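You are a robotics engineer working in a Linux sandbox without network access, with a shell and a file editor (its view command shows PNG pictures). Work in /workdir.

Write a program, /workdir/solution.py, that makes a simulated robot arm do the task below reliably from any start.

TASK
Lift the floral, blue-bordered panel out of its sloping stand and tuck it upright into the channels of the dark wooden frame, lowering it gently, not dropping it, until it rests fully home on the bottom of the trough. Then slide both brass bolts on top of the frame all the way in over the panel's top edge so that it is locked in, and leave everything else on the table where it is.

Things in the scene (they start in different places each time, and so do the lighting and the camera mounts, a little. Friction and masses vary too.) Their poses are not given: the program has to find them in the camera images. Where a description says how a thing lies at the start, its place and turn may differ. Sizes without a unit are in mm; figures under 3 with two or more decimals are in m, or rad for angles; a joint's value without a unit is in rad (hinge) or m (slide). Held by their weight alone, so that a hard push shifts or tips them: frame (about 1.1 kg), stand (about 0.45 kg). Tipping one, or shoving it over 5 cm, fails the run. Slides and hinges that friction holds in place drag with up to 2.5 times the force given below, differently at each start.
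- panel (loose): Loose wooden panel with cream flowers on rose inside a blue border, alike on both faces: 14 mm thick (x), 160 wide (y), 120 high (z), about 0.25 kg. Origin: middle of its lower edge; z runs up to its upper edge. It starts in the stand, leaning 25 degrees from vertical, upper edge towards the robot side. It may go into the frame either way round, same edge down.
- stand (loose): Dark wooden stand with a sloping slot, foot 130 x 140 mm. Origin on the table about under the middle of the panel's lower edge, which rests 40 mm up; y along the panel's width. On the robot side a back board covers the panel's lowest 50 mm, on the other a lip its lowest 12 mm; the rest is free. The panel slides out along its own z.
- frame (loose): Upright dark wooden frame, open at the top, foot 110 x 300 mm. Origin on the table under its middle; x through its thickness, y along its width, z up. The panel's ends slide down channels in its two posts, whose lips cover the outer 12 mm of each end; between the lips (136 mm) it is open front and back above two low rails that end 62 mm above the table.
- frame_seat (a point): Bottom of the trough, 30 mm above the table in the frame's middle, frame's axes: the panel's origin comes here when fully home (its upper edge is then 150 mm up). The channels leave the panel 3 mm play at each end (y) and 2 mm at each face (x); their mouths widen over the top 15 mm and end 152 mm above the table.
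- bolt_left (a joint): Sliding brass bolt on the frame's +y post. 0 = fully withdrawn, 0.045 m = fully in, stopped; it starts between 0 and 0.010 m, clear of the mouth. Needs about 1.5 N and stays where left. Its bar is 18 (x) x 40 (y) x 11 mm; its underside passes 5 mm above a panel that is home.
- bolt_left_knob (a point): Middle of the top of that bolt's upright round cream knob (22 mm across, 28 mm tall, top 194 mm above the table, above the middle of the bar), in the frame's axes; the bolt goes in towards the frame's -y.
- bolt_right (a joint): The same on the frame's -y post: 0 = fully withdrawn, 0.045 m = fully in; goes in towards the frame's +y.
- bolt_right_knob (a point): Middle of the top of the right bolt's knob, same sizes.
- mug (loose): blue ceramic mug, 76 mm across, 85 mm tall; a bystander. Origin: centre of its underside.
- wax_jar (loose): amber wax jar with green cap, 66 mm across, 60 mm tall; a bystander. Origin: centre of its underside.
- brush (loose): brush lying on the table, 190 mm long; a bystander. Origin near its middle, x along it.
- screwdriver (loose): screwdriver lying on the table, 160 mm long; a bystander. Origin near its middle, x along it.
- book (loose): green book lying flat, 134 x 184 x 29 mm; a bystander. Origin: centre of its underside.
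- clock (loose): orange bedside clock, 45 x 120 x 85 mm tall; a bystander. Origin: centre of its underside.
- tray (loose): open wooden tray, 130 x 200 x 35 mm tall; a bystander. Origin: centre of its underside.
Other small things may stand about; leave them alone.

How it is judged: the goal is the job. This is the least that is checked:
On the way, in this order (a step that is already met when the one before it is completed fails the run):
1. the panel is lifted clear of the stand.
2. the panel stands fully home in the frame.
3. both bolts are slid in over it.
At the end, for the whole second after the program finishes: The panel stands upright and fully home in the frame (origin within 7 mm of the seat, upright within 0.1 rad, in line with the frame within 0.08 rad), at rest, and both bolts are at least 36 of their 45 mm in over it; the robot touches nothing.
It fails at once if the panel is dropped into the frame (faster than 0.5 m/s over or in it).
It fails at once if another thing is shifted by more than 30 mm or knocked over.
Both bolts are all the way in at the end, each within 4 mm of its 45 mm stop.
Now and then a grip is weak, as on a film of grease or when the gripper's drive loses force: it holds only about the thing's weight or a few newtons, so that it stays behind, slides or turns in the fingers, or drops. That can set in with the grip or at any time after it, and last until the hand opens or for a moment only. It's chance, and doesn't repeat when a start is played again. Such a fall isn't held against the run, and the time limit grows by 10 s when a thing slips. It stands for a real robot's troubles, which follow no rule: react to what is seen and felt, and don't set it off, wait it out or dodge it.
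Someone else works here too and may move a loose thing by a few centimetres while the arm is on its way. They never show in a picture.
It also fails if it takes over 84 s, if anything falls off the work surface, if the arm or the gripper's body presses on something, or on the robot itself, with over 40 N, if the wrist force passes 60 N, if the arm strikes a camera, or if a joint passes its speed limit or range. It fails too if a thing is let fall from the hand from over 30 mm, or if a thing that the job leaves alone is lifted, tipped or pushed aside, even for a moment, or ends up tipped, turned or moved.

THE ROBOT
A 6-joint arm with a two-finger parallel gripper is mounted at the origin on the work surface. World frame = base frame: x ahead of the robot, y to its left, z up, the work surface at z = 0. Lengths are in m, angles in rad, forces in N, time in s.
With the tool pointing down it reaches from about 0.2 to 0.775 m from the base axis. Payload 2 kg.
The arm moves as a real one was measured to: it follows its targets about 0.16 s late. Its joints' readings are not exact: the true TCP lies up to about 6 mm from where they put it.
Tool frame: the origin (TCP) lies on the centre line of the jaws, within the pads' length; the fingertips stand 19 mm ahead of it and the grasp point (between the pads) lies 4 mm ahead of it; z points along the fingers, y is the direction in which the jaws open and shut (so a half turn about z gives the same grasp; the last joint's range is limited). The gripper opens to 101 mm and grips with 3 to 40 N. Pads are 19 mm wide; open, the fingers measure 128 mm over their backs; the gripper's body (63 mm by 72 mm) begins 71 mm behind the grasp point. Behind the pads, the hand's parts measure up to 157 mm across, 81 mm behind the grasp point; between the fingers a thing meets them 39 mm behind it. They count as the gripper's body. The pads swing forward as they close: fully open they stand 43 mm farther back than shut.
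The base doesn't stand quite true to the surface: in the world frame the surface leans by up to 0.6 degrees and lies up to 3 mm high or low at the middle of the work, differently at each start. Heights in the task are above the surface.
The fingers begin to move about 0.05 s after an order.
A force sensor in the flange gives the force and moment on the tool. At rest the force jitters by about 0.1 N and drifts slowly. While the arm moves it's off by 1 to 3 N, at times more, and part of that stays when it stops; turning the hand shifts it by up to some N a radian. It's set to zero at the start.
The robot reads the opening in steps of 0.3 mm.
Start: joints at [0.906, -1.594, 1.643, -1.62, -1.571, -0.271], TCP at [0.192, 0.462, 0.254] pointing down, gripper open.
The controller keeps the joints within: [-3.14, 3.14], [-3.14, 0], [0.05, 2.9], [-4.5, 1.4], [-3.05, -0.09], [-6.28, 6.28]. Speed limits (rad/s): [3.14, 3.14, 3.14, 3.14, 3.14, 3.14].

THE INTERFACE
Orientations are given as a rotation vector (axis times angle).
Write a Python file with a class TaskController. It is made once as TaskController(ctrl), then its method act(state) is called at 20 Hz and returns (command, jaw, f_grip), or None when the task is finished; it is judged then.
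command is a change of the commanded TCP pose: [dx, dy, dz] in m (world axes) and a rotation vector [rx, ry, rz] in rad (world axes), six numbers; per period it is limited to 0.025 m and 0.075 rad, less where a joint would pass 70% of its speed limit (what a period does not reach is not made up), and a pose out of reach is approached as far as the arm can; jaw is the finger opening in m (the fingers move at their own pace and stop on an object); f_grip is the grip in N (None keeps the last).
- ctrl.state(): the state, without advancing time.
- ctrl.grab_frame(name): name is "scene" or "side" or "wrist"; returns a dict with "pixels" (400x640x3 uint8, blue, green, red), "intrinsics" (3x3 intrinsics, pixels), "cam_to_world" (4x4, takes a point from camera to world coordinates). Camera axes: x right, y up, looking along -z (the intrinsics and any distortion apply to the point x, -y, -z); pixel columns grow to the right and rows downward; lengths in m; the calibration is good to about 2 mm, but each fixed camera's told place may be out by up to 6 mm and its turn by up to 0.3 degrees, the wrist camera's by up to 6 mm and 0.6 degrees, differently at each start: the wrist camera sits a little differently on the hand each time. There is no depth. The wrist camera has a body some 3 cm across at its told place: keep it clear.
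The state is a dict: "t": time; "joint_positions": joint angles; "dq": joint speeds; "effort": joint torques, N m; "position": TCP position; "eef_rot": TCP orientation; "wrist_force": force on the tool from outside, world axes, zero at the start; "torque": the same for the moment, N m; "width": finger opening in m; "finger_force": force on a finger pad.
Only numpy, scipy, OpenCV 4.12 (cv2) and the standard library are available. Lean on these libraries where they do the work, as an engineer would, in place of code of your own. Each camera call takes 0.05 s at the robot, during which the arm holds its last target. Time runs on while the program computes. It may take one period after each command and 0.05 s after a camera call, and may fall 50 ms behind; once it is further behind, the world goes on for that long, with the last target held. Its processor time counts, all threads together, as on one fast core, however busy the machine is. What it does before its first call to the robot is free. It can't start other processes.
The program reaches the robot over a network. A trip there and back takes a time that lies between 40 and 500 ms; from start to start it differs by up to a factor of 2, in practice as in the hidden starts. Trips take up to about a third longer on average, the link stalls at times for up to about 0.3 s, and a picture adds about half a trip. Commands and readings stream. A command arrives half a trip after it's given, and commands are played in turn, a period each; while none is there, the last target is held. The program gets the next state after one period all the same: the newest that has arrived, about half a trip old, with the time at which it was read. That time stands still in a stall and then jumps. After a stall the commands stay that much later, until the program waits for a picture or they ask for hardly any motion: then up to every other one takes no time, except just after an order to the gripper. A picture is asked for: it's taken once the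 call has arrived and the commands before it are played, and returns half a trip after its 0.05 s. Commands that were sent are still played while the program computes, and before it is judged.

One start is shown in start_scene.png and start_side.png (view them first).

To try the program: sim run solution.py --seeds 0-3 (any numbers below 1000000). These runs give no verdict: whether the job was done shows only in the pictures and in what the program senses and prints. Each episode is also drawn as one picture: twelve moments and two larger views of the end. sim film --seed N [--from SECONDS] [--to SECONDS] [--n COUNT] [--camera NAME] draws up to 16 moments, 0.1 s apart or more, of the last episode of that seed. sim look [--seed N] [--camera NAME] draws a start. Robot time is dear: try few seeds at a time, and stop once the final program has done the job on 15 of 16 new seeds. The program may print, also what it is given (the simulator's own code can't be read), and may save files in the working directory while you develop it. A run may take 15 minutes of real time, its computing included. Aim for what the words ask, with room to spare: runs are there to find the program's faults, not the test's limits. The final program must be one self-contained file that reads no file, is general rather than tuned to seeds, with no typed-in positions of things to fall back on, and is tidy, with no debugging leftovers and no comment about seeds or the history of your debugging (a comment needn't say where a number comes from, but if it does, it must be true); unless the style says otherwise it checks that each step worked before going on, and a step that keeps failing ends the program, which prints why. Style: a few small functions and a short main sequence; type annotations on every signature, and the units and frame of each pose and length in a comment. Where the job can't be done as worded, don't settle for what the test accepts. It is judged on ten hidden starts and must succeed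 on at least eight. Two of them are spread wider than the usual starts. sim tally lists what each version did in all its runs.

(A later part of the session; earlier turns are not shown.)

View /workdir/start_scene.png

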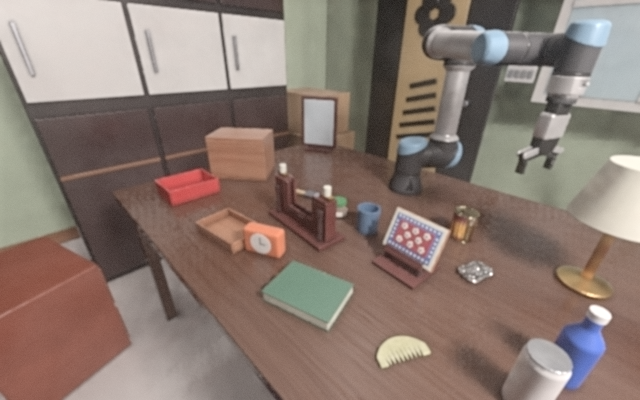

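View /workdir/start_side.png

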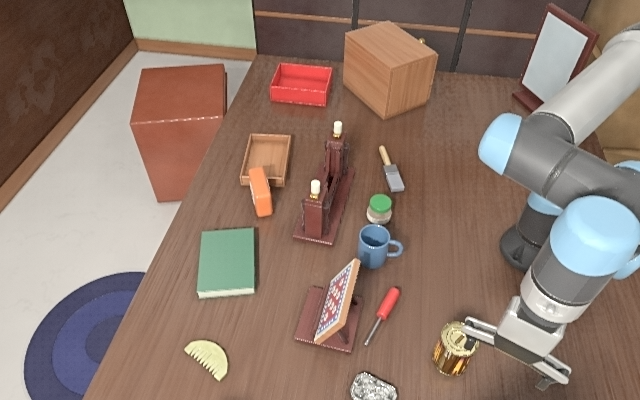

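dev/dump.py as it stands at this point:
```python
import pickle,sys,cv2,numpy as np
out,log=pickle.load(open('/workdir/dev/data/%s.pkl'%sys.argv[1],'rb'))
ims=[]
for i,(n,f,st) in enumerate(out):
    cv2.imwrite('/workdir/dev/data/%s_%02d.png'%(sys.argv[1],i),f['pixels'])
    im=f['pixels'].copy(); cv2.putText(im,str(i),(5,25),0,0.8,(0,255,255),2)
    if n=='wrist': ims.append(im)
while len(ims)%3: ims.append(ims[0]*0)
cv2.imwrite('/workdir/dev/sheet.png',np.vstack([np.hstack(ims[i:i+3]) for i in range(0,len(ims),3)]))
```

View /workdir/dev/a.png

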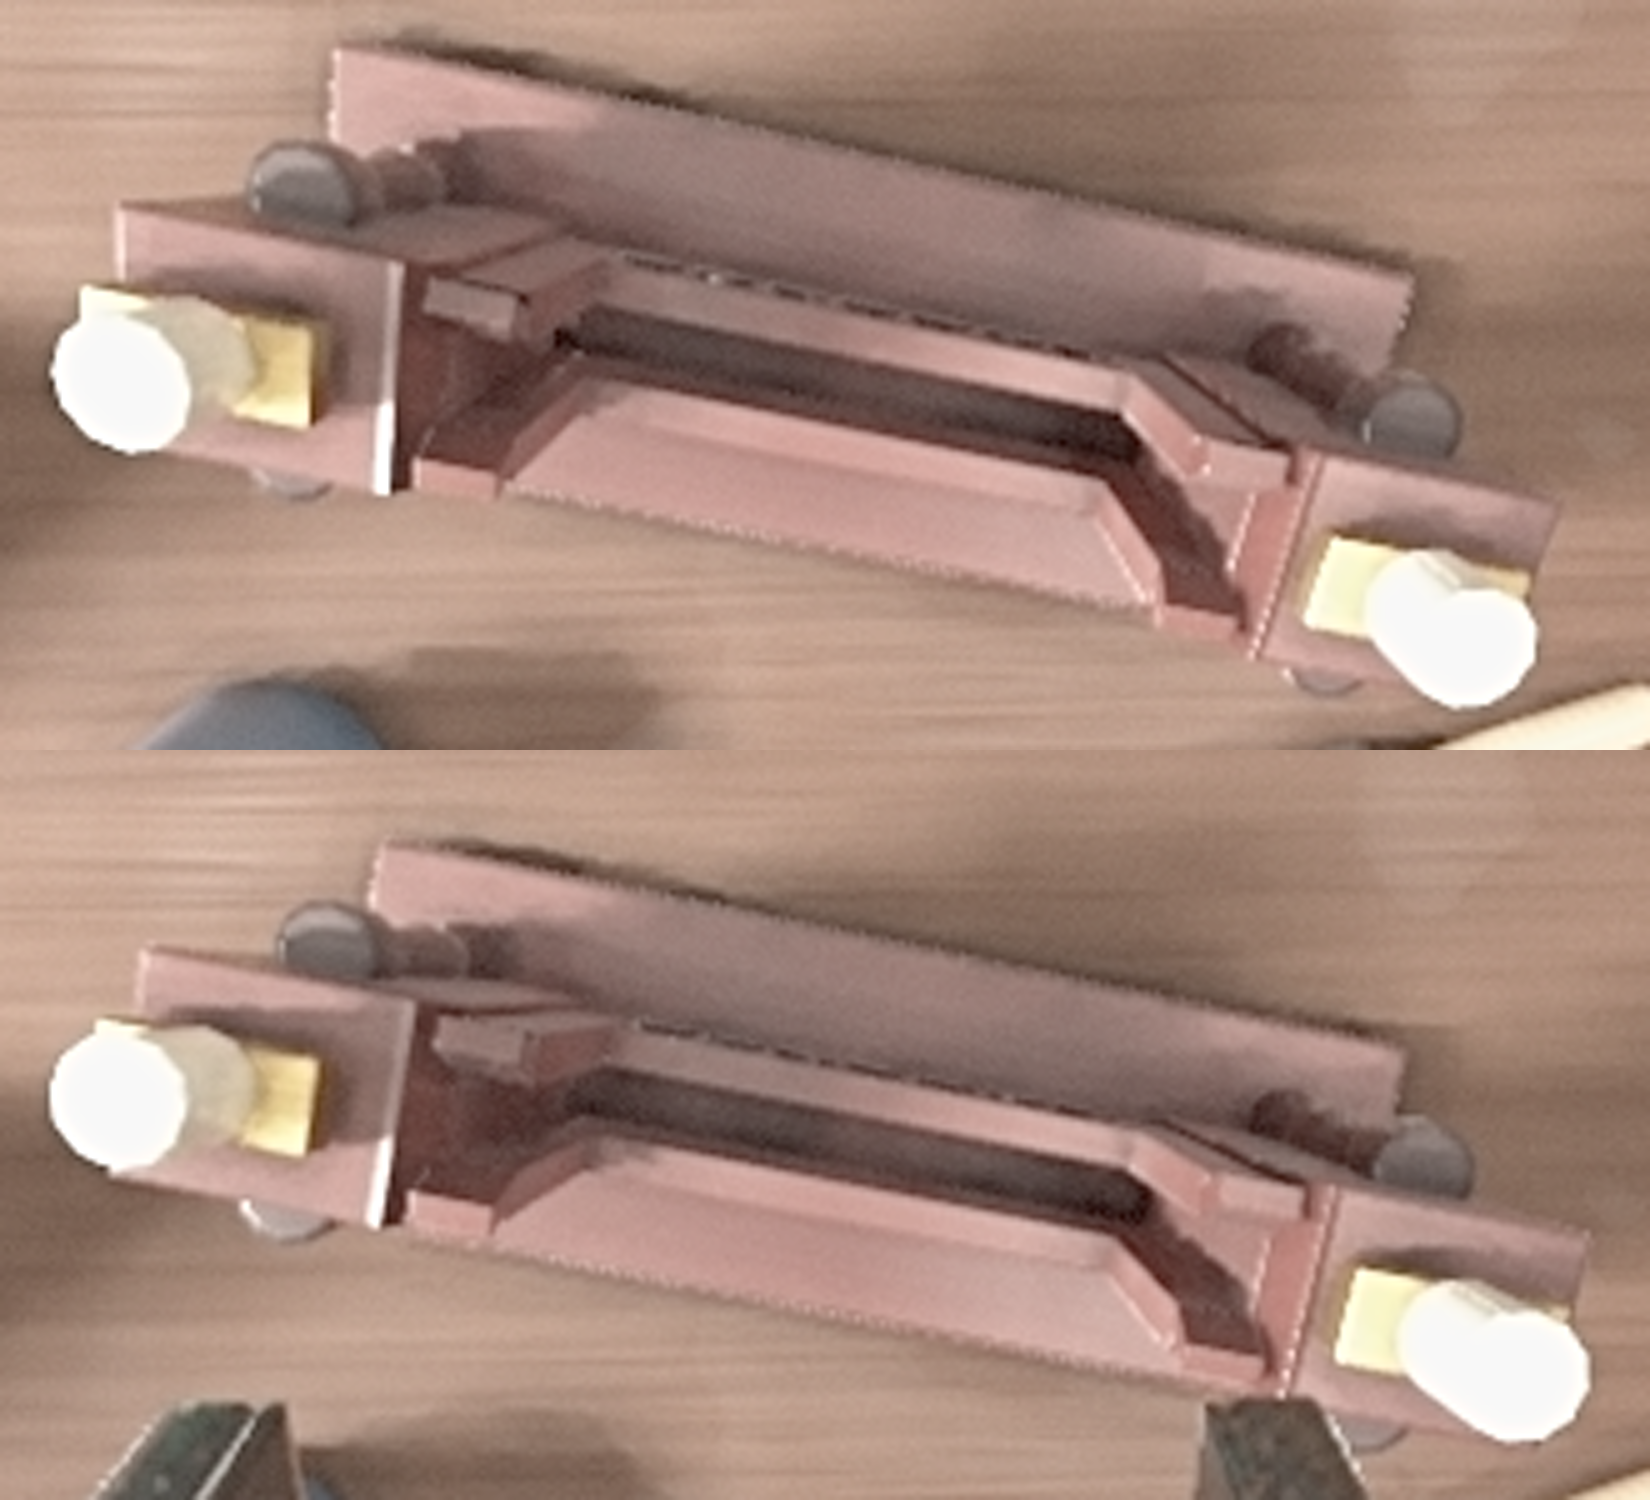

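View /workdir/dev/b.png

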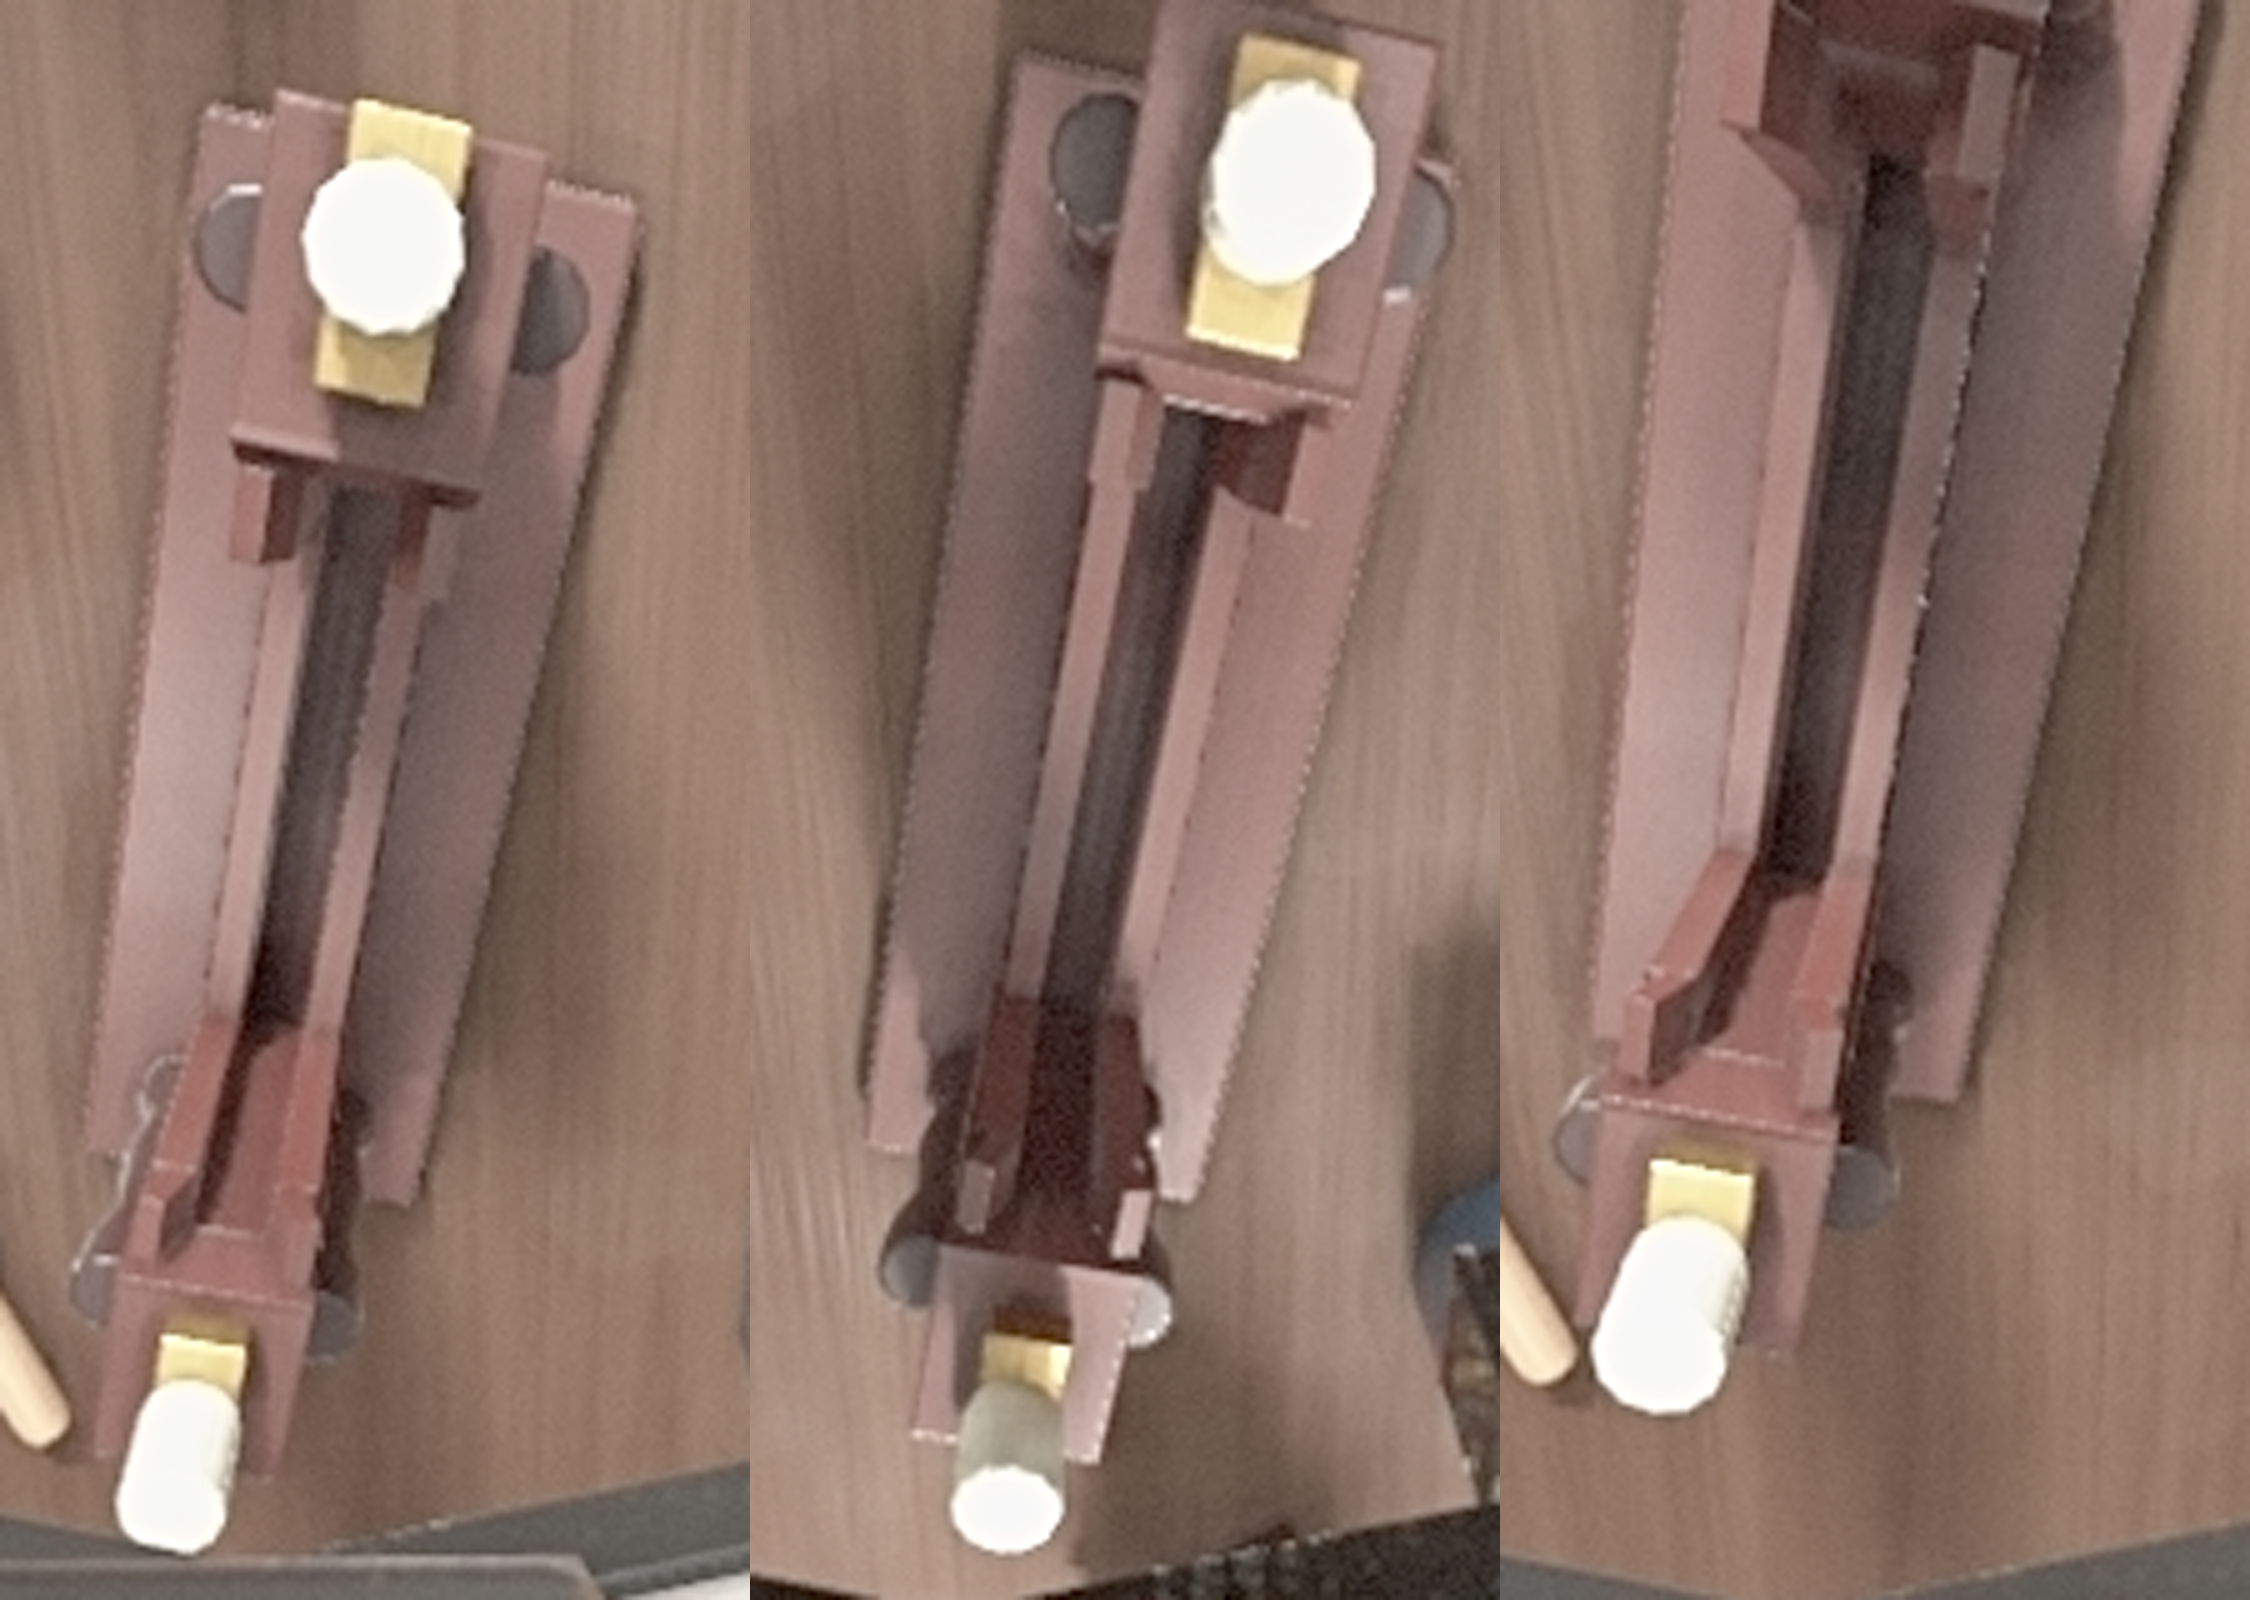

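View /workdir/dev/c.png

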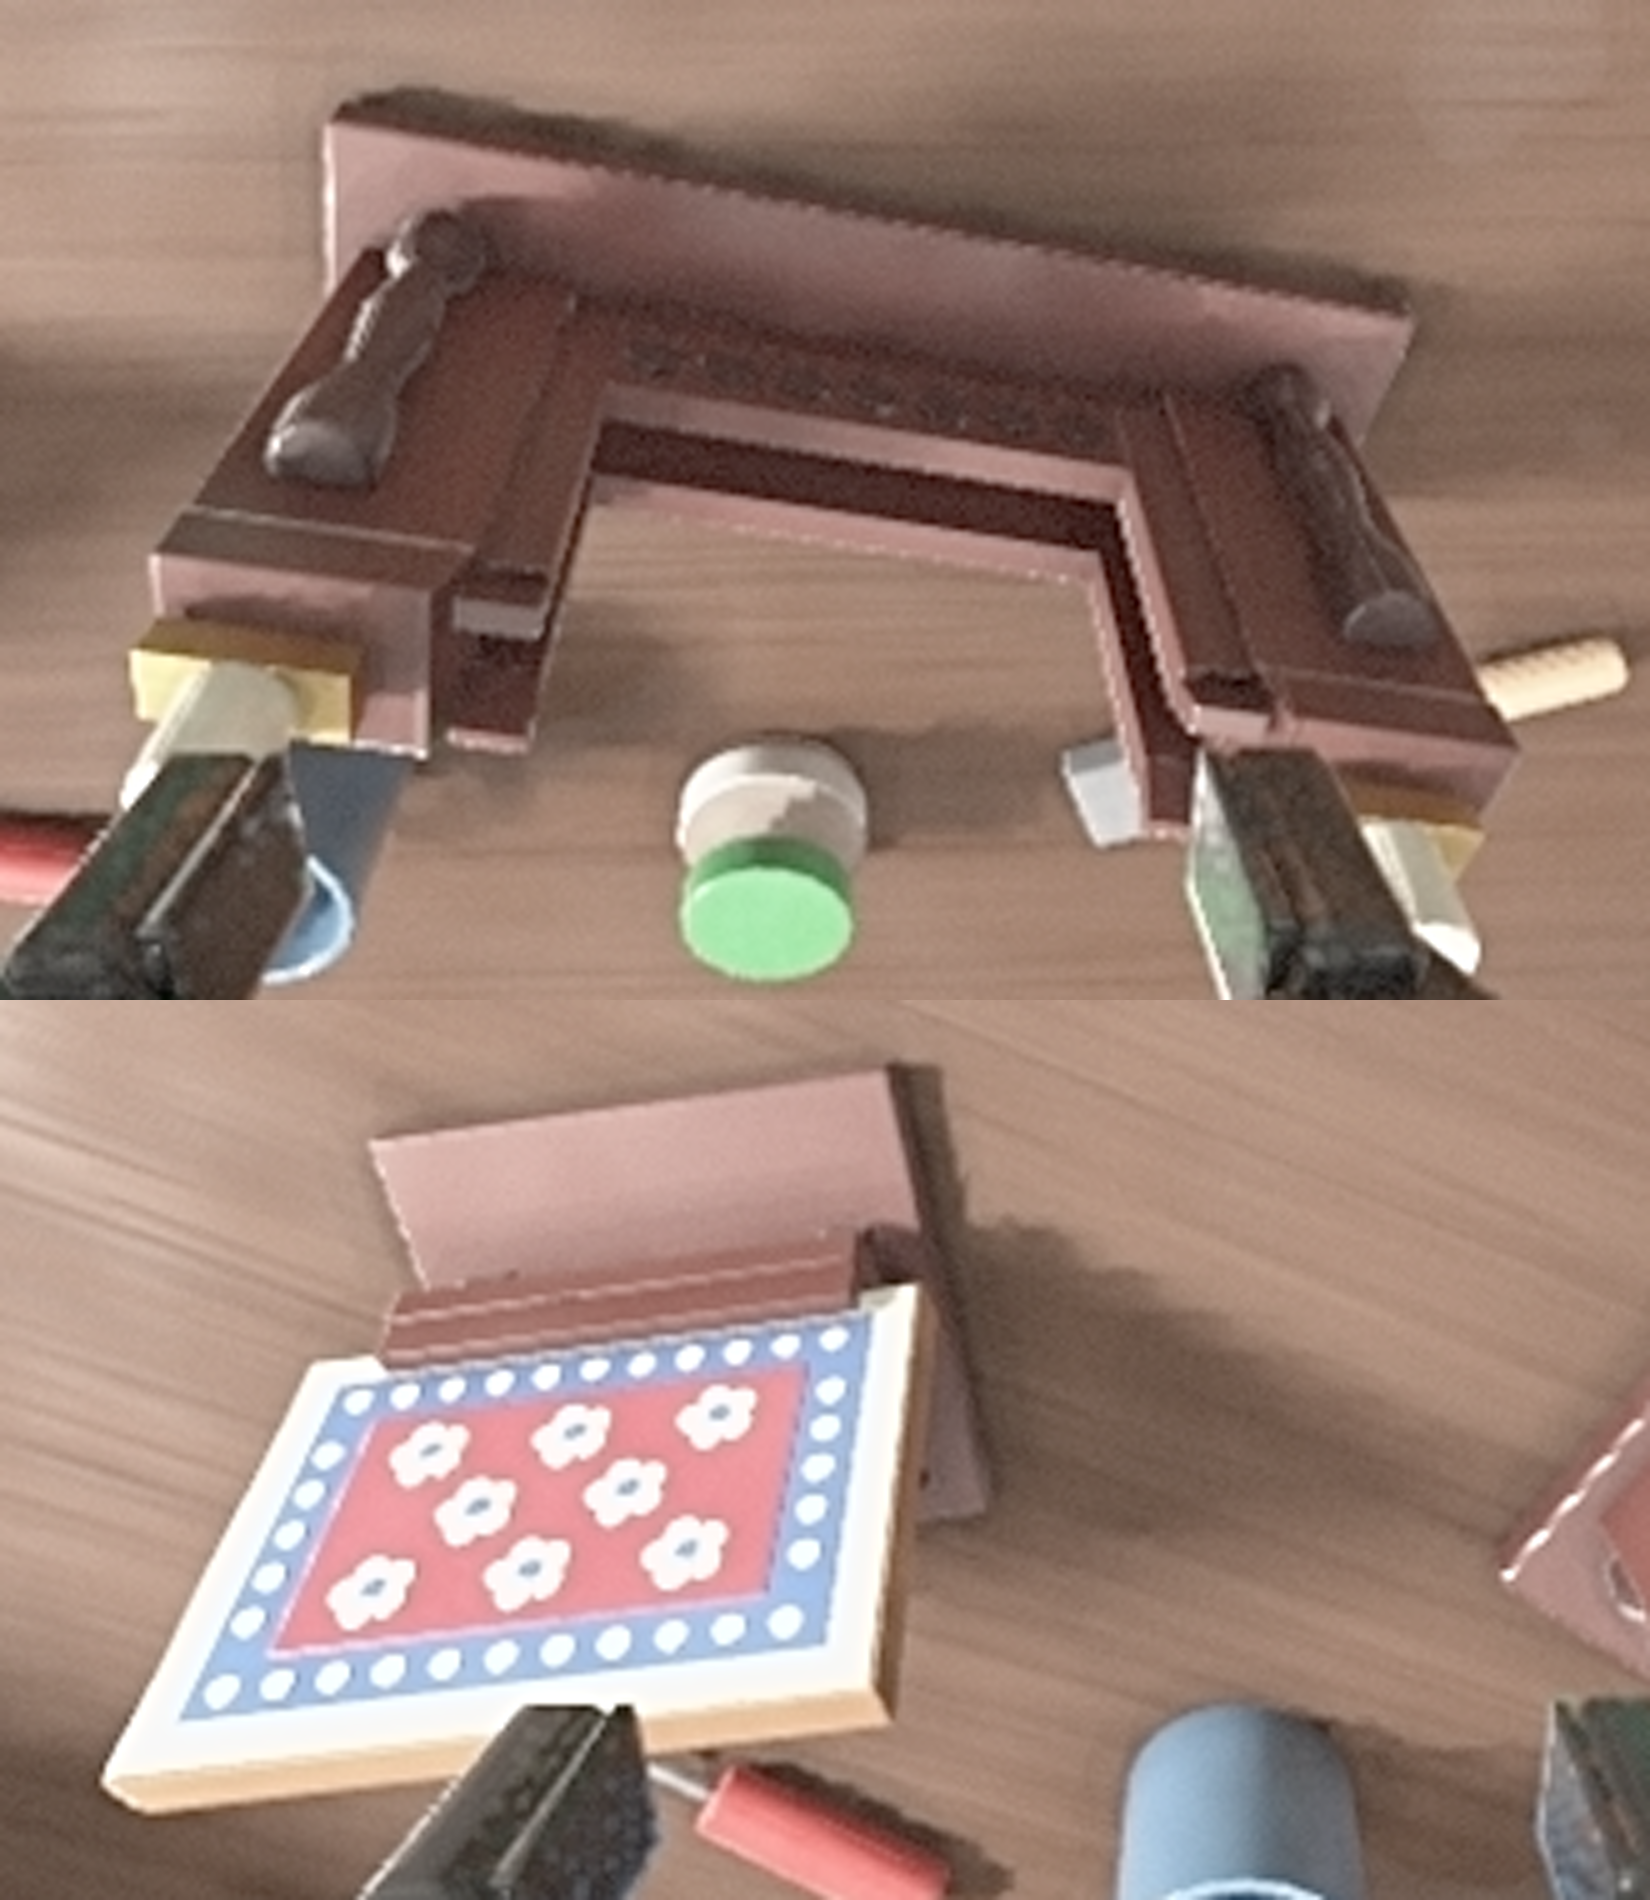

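```bash
cd /workdir; cat > dev/m.py <<'E'
import pickle,numpy as np,cv2
from scipy.spatial.transform import Rotation as R
from scipy.optimize import least_squares
np.set_printoptions(precision=4,suppress=True,linewidth=150)
out,log=pickle.load(open('/workdir/dev/data/p1.pkl','rb'))
def tcp(st):
    T=np.eye(4);T[:3,:3]=R.from_rotvec(st['eef_rot']).as_matrix();T[:3,3]=st['position'];return T
for n,f,st in out:
    if n=='wrist':
        X=np.linalg.inv(tcp(st))@f['cam_to_world'];print(X[:3,3],R.from_matrix(X[:3,:3]).as_rotvec())
cr={4:(140,50,0,0),5:(140,120,0,750),7:(230,10,0,0),12:(240,0,750,0),8:(220,0,1500,0),6:(140,100,0,0)}
def px(i,X,Y):
    x0,y0,ox,oy=cr[i];return np.array([x0+(X-ox+.5)/5-.5,y0+(Y-oy+.5)/5-.5])
P={'foot++':{4:(335,48),5:(382,843),7:(638,198),6:(330,125)},
'foot+-':{4:(1412,275),5:(1405,1052),7:(412,1207),12:(1017,60),8:(1955,1103),6:(1412,320)},
'foot-+':{7:(207,106),12:(1192,1200)},
'postLo+':{4:(120,207),5:(143,948),7:(547,152),12:(913,1438),6:(152,555)},
'postLi+':{4:(403,263),5:(415,1005),7:(480,493),12:(940,1243),6:(432,592)},
'postLi-':{4:(390,492),5:(380,1227),7:(232,437),12:(1140,1275),6:(428,755)},
'postLo-':{7:(280,90),12:(1100,1462)},
'postRi+':{4:(1312,452),5:(1325,1182),7:(308,1300),12:(1098,365),8:(1832,1137)},
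'postRo+':{4:(1560,505),5:(1592,1238),6:(1518,745),7:(272,1475)},
'postRi-':{4:(1250,658),5:(1280,1397),7:(122,1275),12:(1358,405),8:(1603,1100)},
'knobL':{4:(122,382),5:(118,1098),7:(385,245),12:(1007,1510)},
'knobR':{4:(1468,647),5:(1520,1378),7:(172,1512),12:(1293,175),8:(1660,1362)},
'barLi+':{4:(312,322),5:(315,1060),7:(420,407),12:(987,1340)},
'barLi-':{4:(307,427),5:(308,1155),7:(316,387),12:(1068,1348)},
'rail+Ri':{4:(1122,400),5:(1130,1160),6:(1120,500),7:(298,1030),8:(1835,880)},
'rail+Ro':{4:(1130,370),5:(1137,1130),6:(1128,467),7:(338,1038)},
'rail-Ri':{4:(1103,478),5:(1115,1233),6:(1100,550),7:(240,1020),8:(1752,855)},
'lipL-i':{4:(500,470),5:(493,1207),7:(262,562),6:(530,735)},
'lipL-o':{4:(497,497),5:(490,1232),7:(230,557),6:(528,752)},
}
names=list(P)
def mk(v):
    T=np.eye(4);T[:3,:3]=R.from_rotvec(v[3:]).as_matrix();T[:3,3]=v[:3];return T
def proj(i,p,d):
    f=out[i][1];C=np.linalg.inv(f['cam_to_world']@mk(d))@np.r_[p,1];q=f['intrinsics']@(C[:3]*[1,-1,-1]);return q[:2]/q[2]
def res(x):
    r=[x[:3]/0.004,x[3:6]/0.007]
    for k,n in enumerate(names):
        for i,u in P[n].items(): r.append(proj(i,x[6+3*k:9+3*k],x[:6])-px(i,*u))
    return np.concatenate(r)
s=least_squares(res,np.r_[np.zeros(6),np.tile([.55,-.08,.1],len(names))],loss='soft_l1')
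print(s.x[:6],np.std(s.fun)); Q=s.x[6:].reshape(-1,3);D=dict(zip(names,Q))
o=(D['postLi+']+D['postLi-']+D['postRi+']+D['postRi-'])/4;y=D['knobL']-D['knobR'];y/=np.linalg.norm(y);x=np.cross(y,[0,0,1]);z=np.cross(x,y)
print(o,y)
for n in names: print(n,(np.array([x,y,z])@(D[n]-o)+[0,0,.152])*1000)
E
python3 dev/m.py
```

```text
[ 0.0933  0.0172 -0.1528] [1.9915 1.99   0.4219]
[ 0.0933  0.0172 -0.1528] [1.9916 1.9899 0.4219]
[ 0.0933  0.0172 -0.1529] [1.9915 1.9901 0.4219]
[ 0.0934  0.0172 -0.1529] [1.9911 1.9897 0.4224]
[ 0.0932  0.0172 -0.1528] [1.9918 1.9902 0.4217]
[ 0.0933  0.0173 -0.1528] [1.9913 1.9903 0.4221]
[ 0.0934  0.0172 -0.1529] [1.9915 1.9901 0.422 ]
[ 0.0933  0.0172 -0.1528] [1.9915 1.99   0.4219]
[ 0.0933  0.0172 -0.1529] [1.9917 1.9898 0.4219]
[ 0.0933  0.0172 -0.1528] [1.9916 1.9899 0.4219]
[ 0.0933  0.0172 -0.1528] [1.9915 1.99   0.4219]
[ 0.0933  0.0172 -0.1528] [1.9915 1.99   0.4219]
[ 0.0933  0.0172 -0.1529] [1.9915 1.99   0.4219]
[ 0.0933  0.0172 -0.1528] [1.9915 1.99   0.4219]
[ 0.0933  0.0172 -0.1528] [1.9915 1.99   0.4219]
[-0.0022  0.0015  0.0009  0.0023 -0.0027 -0.0162] 0.5354105569863361
[ 0.5357 -0.09    0.1609] [0.2117 0.9773 0.0007]
foot++ [ 53.0824 149.0602  12.5837]
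foot+- [  54.7147 -147.9339   14.3982]
foot-+ [-53.4522 149.1707  12.569 ]
postLo+ [ 21.0602 139.3172 151.1952]
postLi+ [ 21.626   87.6865 151.2077]
postLi- [-21.6636  87.6174 151.5978]
postLo- [-21.7454 139.2536 151.8204]
postRi+ [ 21.4168 -86.503  153.914 ]
postRo+ [  20.7475 -141.7587  147.5774]
postRi- [-21.3792 -88.8009 151.2804]
knobL [ -0.296  119.5055 191.2493]
knobR [  -0.296  -112.9364  191.2493]
barLi+ [  9.0211  99.3476 165.2051]
barLi- [ -8.2713  98.8054 164.9861]
rail+Ri [ 10.6089 -68.4148  60.664 ]
rail+Ro [ 19.2356 -68.4526  58.6673]
rail-Ri [ -8.7632 -69.128   58.0303]
lipL-i [-13.967   67.6348 149.4286]
lipL-o [-19.3584  67.5702 149.2313]
```

```bash
cd /workdir; for s in $(seq 1 20); do sim look --seed $s --camera side; done | awk '{print $2}' > dev/l.txt; python3 -c "
import cv2,numpy as np
ims=[cv2.imread(l.strip())[40:400,130:530] for l in open('dev/l.txt')]
for i,m in enumerate(ims): ims[i]=cv2.putText(m.copy(),str(i+1),(5,25),0,0.8,(0,255,255),2)
cv2.imwrite('dev/sheet.png',np.vstack([np.hstack(ims[i:i+5]) for i in range(0,20,5)]))"
```

View /workdir/dev/sheet.png

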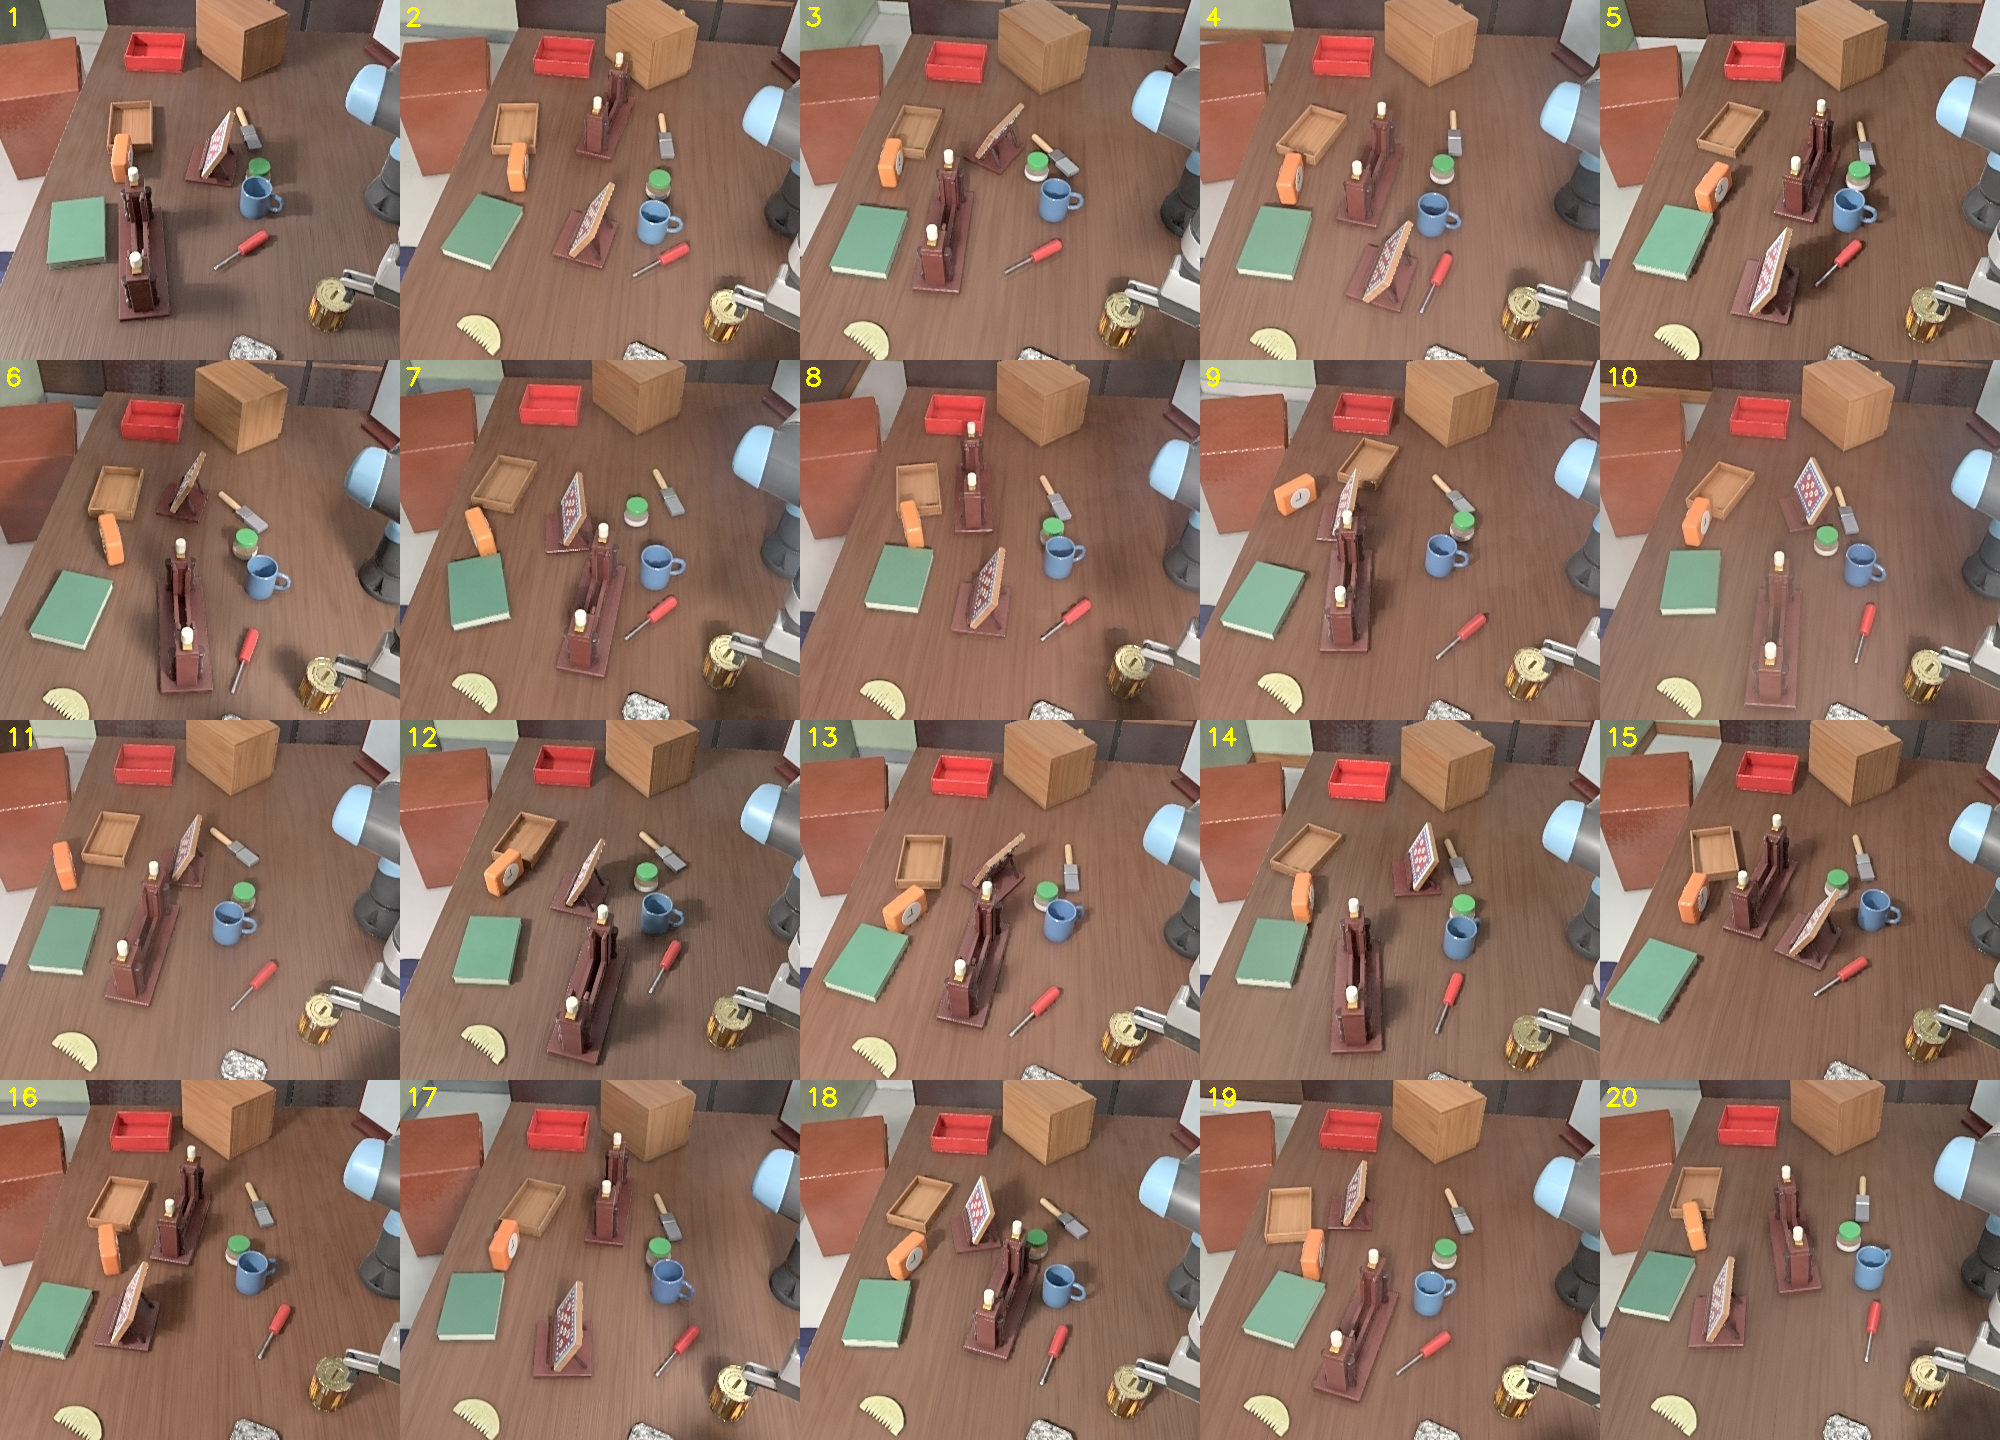

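```bash
cd /workdir; cat > dev/m2.py <<'E'
import pickle,numpy as np,cv2
from scipy.spatial.transform import Rotation as R
np.set_printoptions(precision=4,suppress=True,linewidth=150)
out,log=pickle.load(open('/workdir/dev/data/p1.pkl','rb'))
f=out[10][1]
c=np.array([[103,1778],[875,1688],[918,1284],[312,1363]],float); c=np.c_[70+(c[:,0]+.5)/5-.5,110+(c[:,1]-1000+.5)/5-.5]
H=cv2.getPerspectiveTransform(c.astype('f4'),np.float32([[0,0],[160,0],[160,120],[0,120]])*6+60)
im=cv2.warpPerspective(f['pixels'],H,(1080,840),flags=cv2.INTER_CUBIC)
for x in range(0,161,10): cv2.line(im,(60+6*x,0),(60+6*x,840),(0,0,0),1)
for x in range(0,121,10): cv2.line(im,(0,60+6*x),(1080,60+6*x),(0,0,0),1)
cv2.imwrite('/workdir/dev/a.png',im)
def fk(q):
    d=[.1625,0,0,.1333,.0997,.0996];a=[0,-.425,-.3922,0,0,0];al=[np.pi/2,0,0,np.pi/2,-np.pi/2,0]
    T=np.diag([-1,-1,1,1.])
    for i in range(6):
        ct,s,ca,sa=np.cos(q[i]),np.sin(q[i]),np.cos(al[i]),np.sin(al[i])
        T=T@np.array([[ct,-s*ca,s*sa,a[i]*ct],[s,ct*ca,-ct*sa,a[i]*s],[0,sa,ca,d[i]],[0,0,0,1]])
    return T
for n,f,st in out[2:12]:
    T=np.eye(4);T[:3,:3]=R.from_rotvec(st['eef_rot']).as_matrix();T[:3,3]=st['position']
    X=np.linalg.inv(fk(st['joint_positions']))@T;print(X[:3,3],R.from_matrix(X[:3,:3]).as_rotvec())
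for st,p,r in log[8:100:3]: print(round(st['t'],2),st['position'],p,st['wrist_force'],st['torque'])
for st,p,r in log[-75:]: print(round(st['t'],2),st['width'],st['finger_force'],end=' | ')
E
python3 dev/m2.py
```

View /workdir/dev/a.png

```text
[-0.0006 -0.0003  0.2144] [ 0.     -0.     -1.5708]
[-0.0007 -0.0003  0.2144] [ 0.     -0.     -1.5708]
[-0.0006 -0.0004  0.2144] [ 0.      0.     -1.5708]
[-0.0006 -0.0006  0.2144] [-0.      0.     -1.5708]
[-0.0006 -0.0002  0.2144] [-0.      0.     -1.5708]
[ 0.0004 -0.0006  0.2144] [-0.     -0.     -1.5708]
[ 0.0004 -0.0006  0.2144] [-0.     -0.     -1.5708]
[ 0.     -0.0007  0.2144] [-0.      0.     -1.5708]
[-0.0006 -0.0003  0.2144] [ 0.      0.     -1.5708]
[-0.      0.0007  0.2144] [ 0.     -0.     -1.5708]
0.33 [0.1918 0.4617 0.254 ] [0.1918 0.4617 0.254 ] [-0.1883  0.0997 -0.2166] [ 0.0072 -0.0047 -0.0075]
1.23 [0.1918 0.4617 0.254 ] [0.1934 0.4597 0.2546] [-0.0028 -0.2021  0.1769] [-0.0051 -0.0053 -0.0078]
1.38 [0.1921 0.4614 0.2541] [0.1979 0.4536 0.2565] [-0.2566  0.3429 -0.4831] [0.0269 0.0252 0.0029]
1.52 [0.194  0.4589 0.2548] [0.2054 0.4437 0.2595] [-0.2305  1.1048 -0.2477] [ 0.0456  0.0391 -0.0093]
1.67 [0.1987 0.4527 0.2568] [0.2156 0.43   0.2637] [-0.0741  1.0077 -0.7947] [ 0.0679  0.0316 -0.0123]
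1.82 [0.2062 0.4426 0.2599] [0.2284 0.4129 0.2689] [ 0.0476  0.6552 -1.0819] [ 0.024   0.0074 -0.0044]
1.97 [0.2166 0.4289 0.2641] [0.2435 0.3926 0.2751] [ 1.1611  0.1319 -0.6078] [ 0.0501  0.0294 -0.0031]
2.12 [0.2295 0.4117 0.2693] [0.2607 0.3697 0.2821] [-0.3302  0.0668  0.4247] [0.0255 0.0231 0.0049]
2.27 [0.2447 0.3916 0.2756] [0.2795 0.3446 0.2898] [0.4427 0.6972 0.5464] [-0.0006  0.0077 -0.0068]
2.42 [0.263  0.3674 0.283 ] [0.2997 0.3176 0.2981] [ 1.6092 -0.0513 -0.9245] [-0.0229 -0.0105 -0.0103]
2.57 [0.2808 0.3436 0.2903] [0.3207 0.2895 0.3067] [ 2.5637 -0.6964  0.4624] [-0.017  -0.0247 -0.0224]
2.73 [0.3022 0.3152 0.2989] [0.3423 0.2607 0.3155] [ 3.4391 -0.2407 -1.7072] [-0.0394 -0.0043 -0.012 ]
2.88 [0.3232 0.2872 0.3076] [0.3639 0.2318 0.3244] [ 4.0518 -1.72   -0.2727] [-0.0494 -0.0343 -0.0155]
3.02 [0.3447 0.2585 0.3163] [0.3852 0.2034 0.3331] [ 3.9452 -3.3414  1.7403] [-0.0917 -0.0606 -0.0637]
3.17 [0.365  0.2314 0.3247] [0.4057 0.176  0.3414] [ 4.0246 -2.1359 -0.8471] [-0.1027 -0.0818 -0.0431]
3.33 [0.3873 0.2015 0.3338] [0.425  0.1502 0.3493] [ 6.1967 -4.3343 -0.3654] [-0.1278 -0.0576 -0.0518]
3.48 [0.4076 0.1743 0.3421] [0.4428 0.1264 0.3566] [ 5.2378 -3.245  -0.4055] [-0.1621 -0.0736 -0.0583]
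3.62 [0.4257 0.1501 0.3495] [0.4586 0.1053 0.3631] [ 5.0046 -4.7279 -1.1949] [-0.2073 -0.0672 -0.0687]
3.77 [0.4432 0.1265 0.3567] [0.4722 0.0871 0.3687] [ 6.0743 -5.5303  1.0303] [-0.194  -0.0721 -0.0782]
3.92 [0.4589 0.1054 0.3631] [0.4834 0.0722 0.3732] [ 6.209  -4.4066 -0.7156] [-0.1866 -0.0511 -0.0761]
4.07 [0.4723 0.0874 0.3686] [0.4918 0.061  0.3766] [ 6.13   -5.7954  1.7826] [-0.2359 -0.0782 -0.0897]
4.22 [0.4838 0.0719 0.3733] [0.4973 0.0536 0.3789] [ 7.1105 -6.9422  1.021 ] [-0.2245 -0.0948 -0.1022]
4.38 [0.4919 0.061  0.3766] [0.4998 0.0502 0.3799] [ 5.6893 -5.2873  0.668 ] [-0.237  -0.055  -0.0804]
4.52 [0.4969 0.0542 0.3787] [0.5  0.05 0.38] [ 6.2594 -6.3999  0.4955] [-0.2474 -0.0469 -0.1031]
4.67 [0.4994 0.0509 0.3797] [0.5  0.05 0.38] [ 5.896  -6.6055 -0.1578] [-0.2484 -0.0343 -0.0885]
4.83 [0.4999 0.0501 0.3799] [0.5  0.05 0.38] [ 5.9707 -6.0577  0.1729] [-0.218  -0.0353 -0.0997]
5.22 [0.5  0.05 0.38] [0.5    0.0436 0.375 ] [ 5.9573 -6.008   0.1218] [-0.2176 -0.0304 -0.0934]
5.38 [0.5    0.0491 0.3794] [0.5    0.0255 0.3612] [ 6.0198 -5.1722  0.9703] [-0.1258 -0.0585 -0.0898]
5.53 [0.5001 0.0404 0.3727] [ 0.5    -0.0005  0.3411] [ 6.6646 -5.9774  1.3356] [-0.1434 -0.0756 -0.0933]
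5.68 [0.5003 0.0219 0.3585] [ 0.5    -0.0295  0.3189] [ 6.7976 -5.5035  1.6428] [-0.1875 -0.0616 -0.091 ]
5.83 [ 0.5004 -0.0038  0.3387] [ 0.5    -0.0555  0.2988] [ 7.3207 -6.6317  0.0297] [-0.1953 -0.1244 -0.0936]
25.03 0.100104 0.0 | 25.09 0.100104 0.0 | 25.14 0.100104 0.0 | 25.44 0.100104 0.0 | 25.49 0.100104 0.0 | 25.53 0.100104 0.0 | 25.58 0.09907200000000001 0.0 | 25.63 0.095976 0.0 | 25.68 0.091504 0.0 | 25.74 0.08565600000000001 0.0 | 25.79 0.079808 0.0 | 25.83 0.07396 0.0 | 25.88 0.066736 0.0 | 25.93 0.060544 0.0 | 25.98 0.059856 0.0 | 26.03 0.059856 0.0 | 26.09 0.059856 0.0 | 26.13 0.059856 0.0 | 26.19 0.059856 0.0 | 26.23 0.059856 0.0 | 26.28 0.059856 0.0 | 26.83 0.059856 0.0 | 26.88 0.059856 0.0 | 26.92 0.059856 0.0 | 26.92 0.059856 0.0 | 26.92 0.059856 0.0 | 26.92 0.059856 0.0 | 27.14 0.039216 0.0 | 27.18 0.033712 0.0 | 27.23 0.030272 0.0 | 27.28 0.029928 0.0 | 27.34 0.029928 0.0 | 27.38 0.029928 0.0 | 27.43 0.029928 0.0 | 27.48 0.029928 0.0 | 27.54 0.029928 0.0 | 27.58 0.029928 0.0 | 27.63 0.029928 0.0 | 27.69 0.029928 0.0 | 28.26 0.029928 0.0 | 28.31 0.029928 0.0 | 28.35 0.029928 0.0 | 28.4 0.028896 0.0 | 28.45 0.022704000000000002 0.0 | 28.51 0.01548 0.0 | 28.55 0.014104 0.0 | 28.6 0.014104 0.0 | 28.65 0.014104 0.0 | 28.7 0.014104 0.0 | 28.76 0.014104 0.0 | 28.8 0.014104 0.0 | 28.85 0.014104 0.0 | 28.91 0.014104 0.0 | 28.96 0.014104 0.0 | 29.01 0.014104 0.0 | 29.05 0.014104 0.0 | 29.1 0.014104 0.0 | 29.65 0.014104 0.0 | 29.71 0.014104 0.0 | 29.75 0.014104 0.0 | 29.8 0.012728 0.0 | 29.86 0.005848 0.0 | 29.91 0.000344 0.0 | 29.96 0.0 0.0 | 30.0 -0.0 0.0 | 30.05 -0.0 0.0 | 30.11 -0.0 0.0 | 30.15 -0.0 0.0 | 30.15 -0.0 0.0 | 30.15 -0.0 0.0 | 30.15 -0.0 0.0 | 30.36 -0.0 0.0 | 30.41 -0.0 0.0 | 30.45 -0.0 0.0 | 30.5 -0.0 0.0 |
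```

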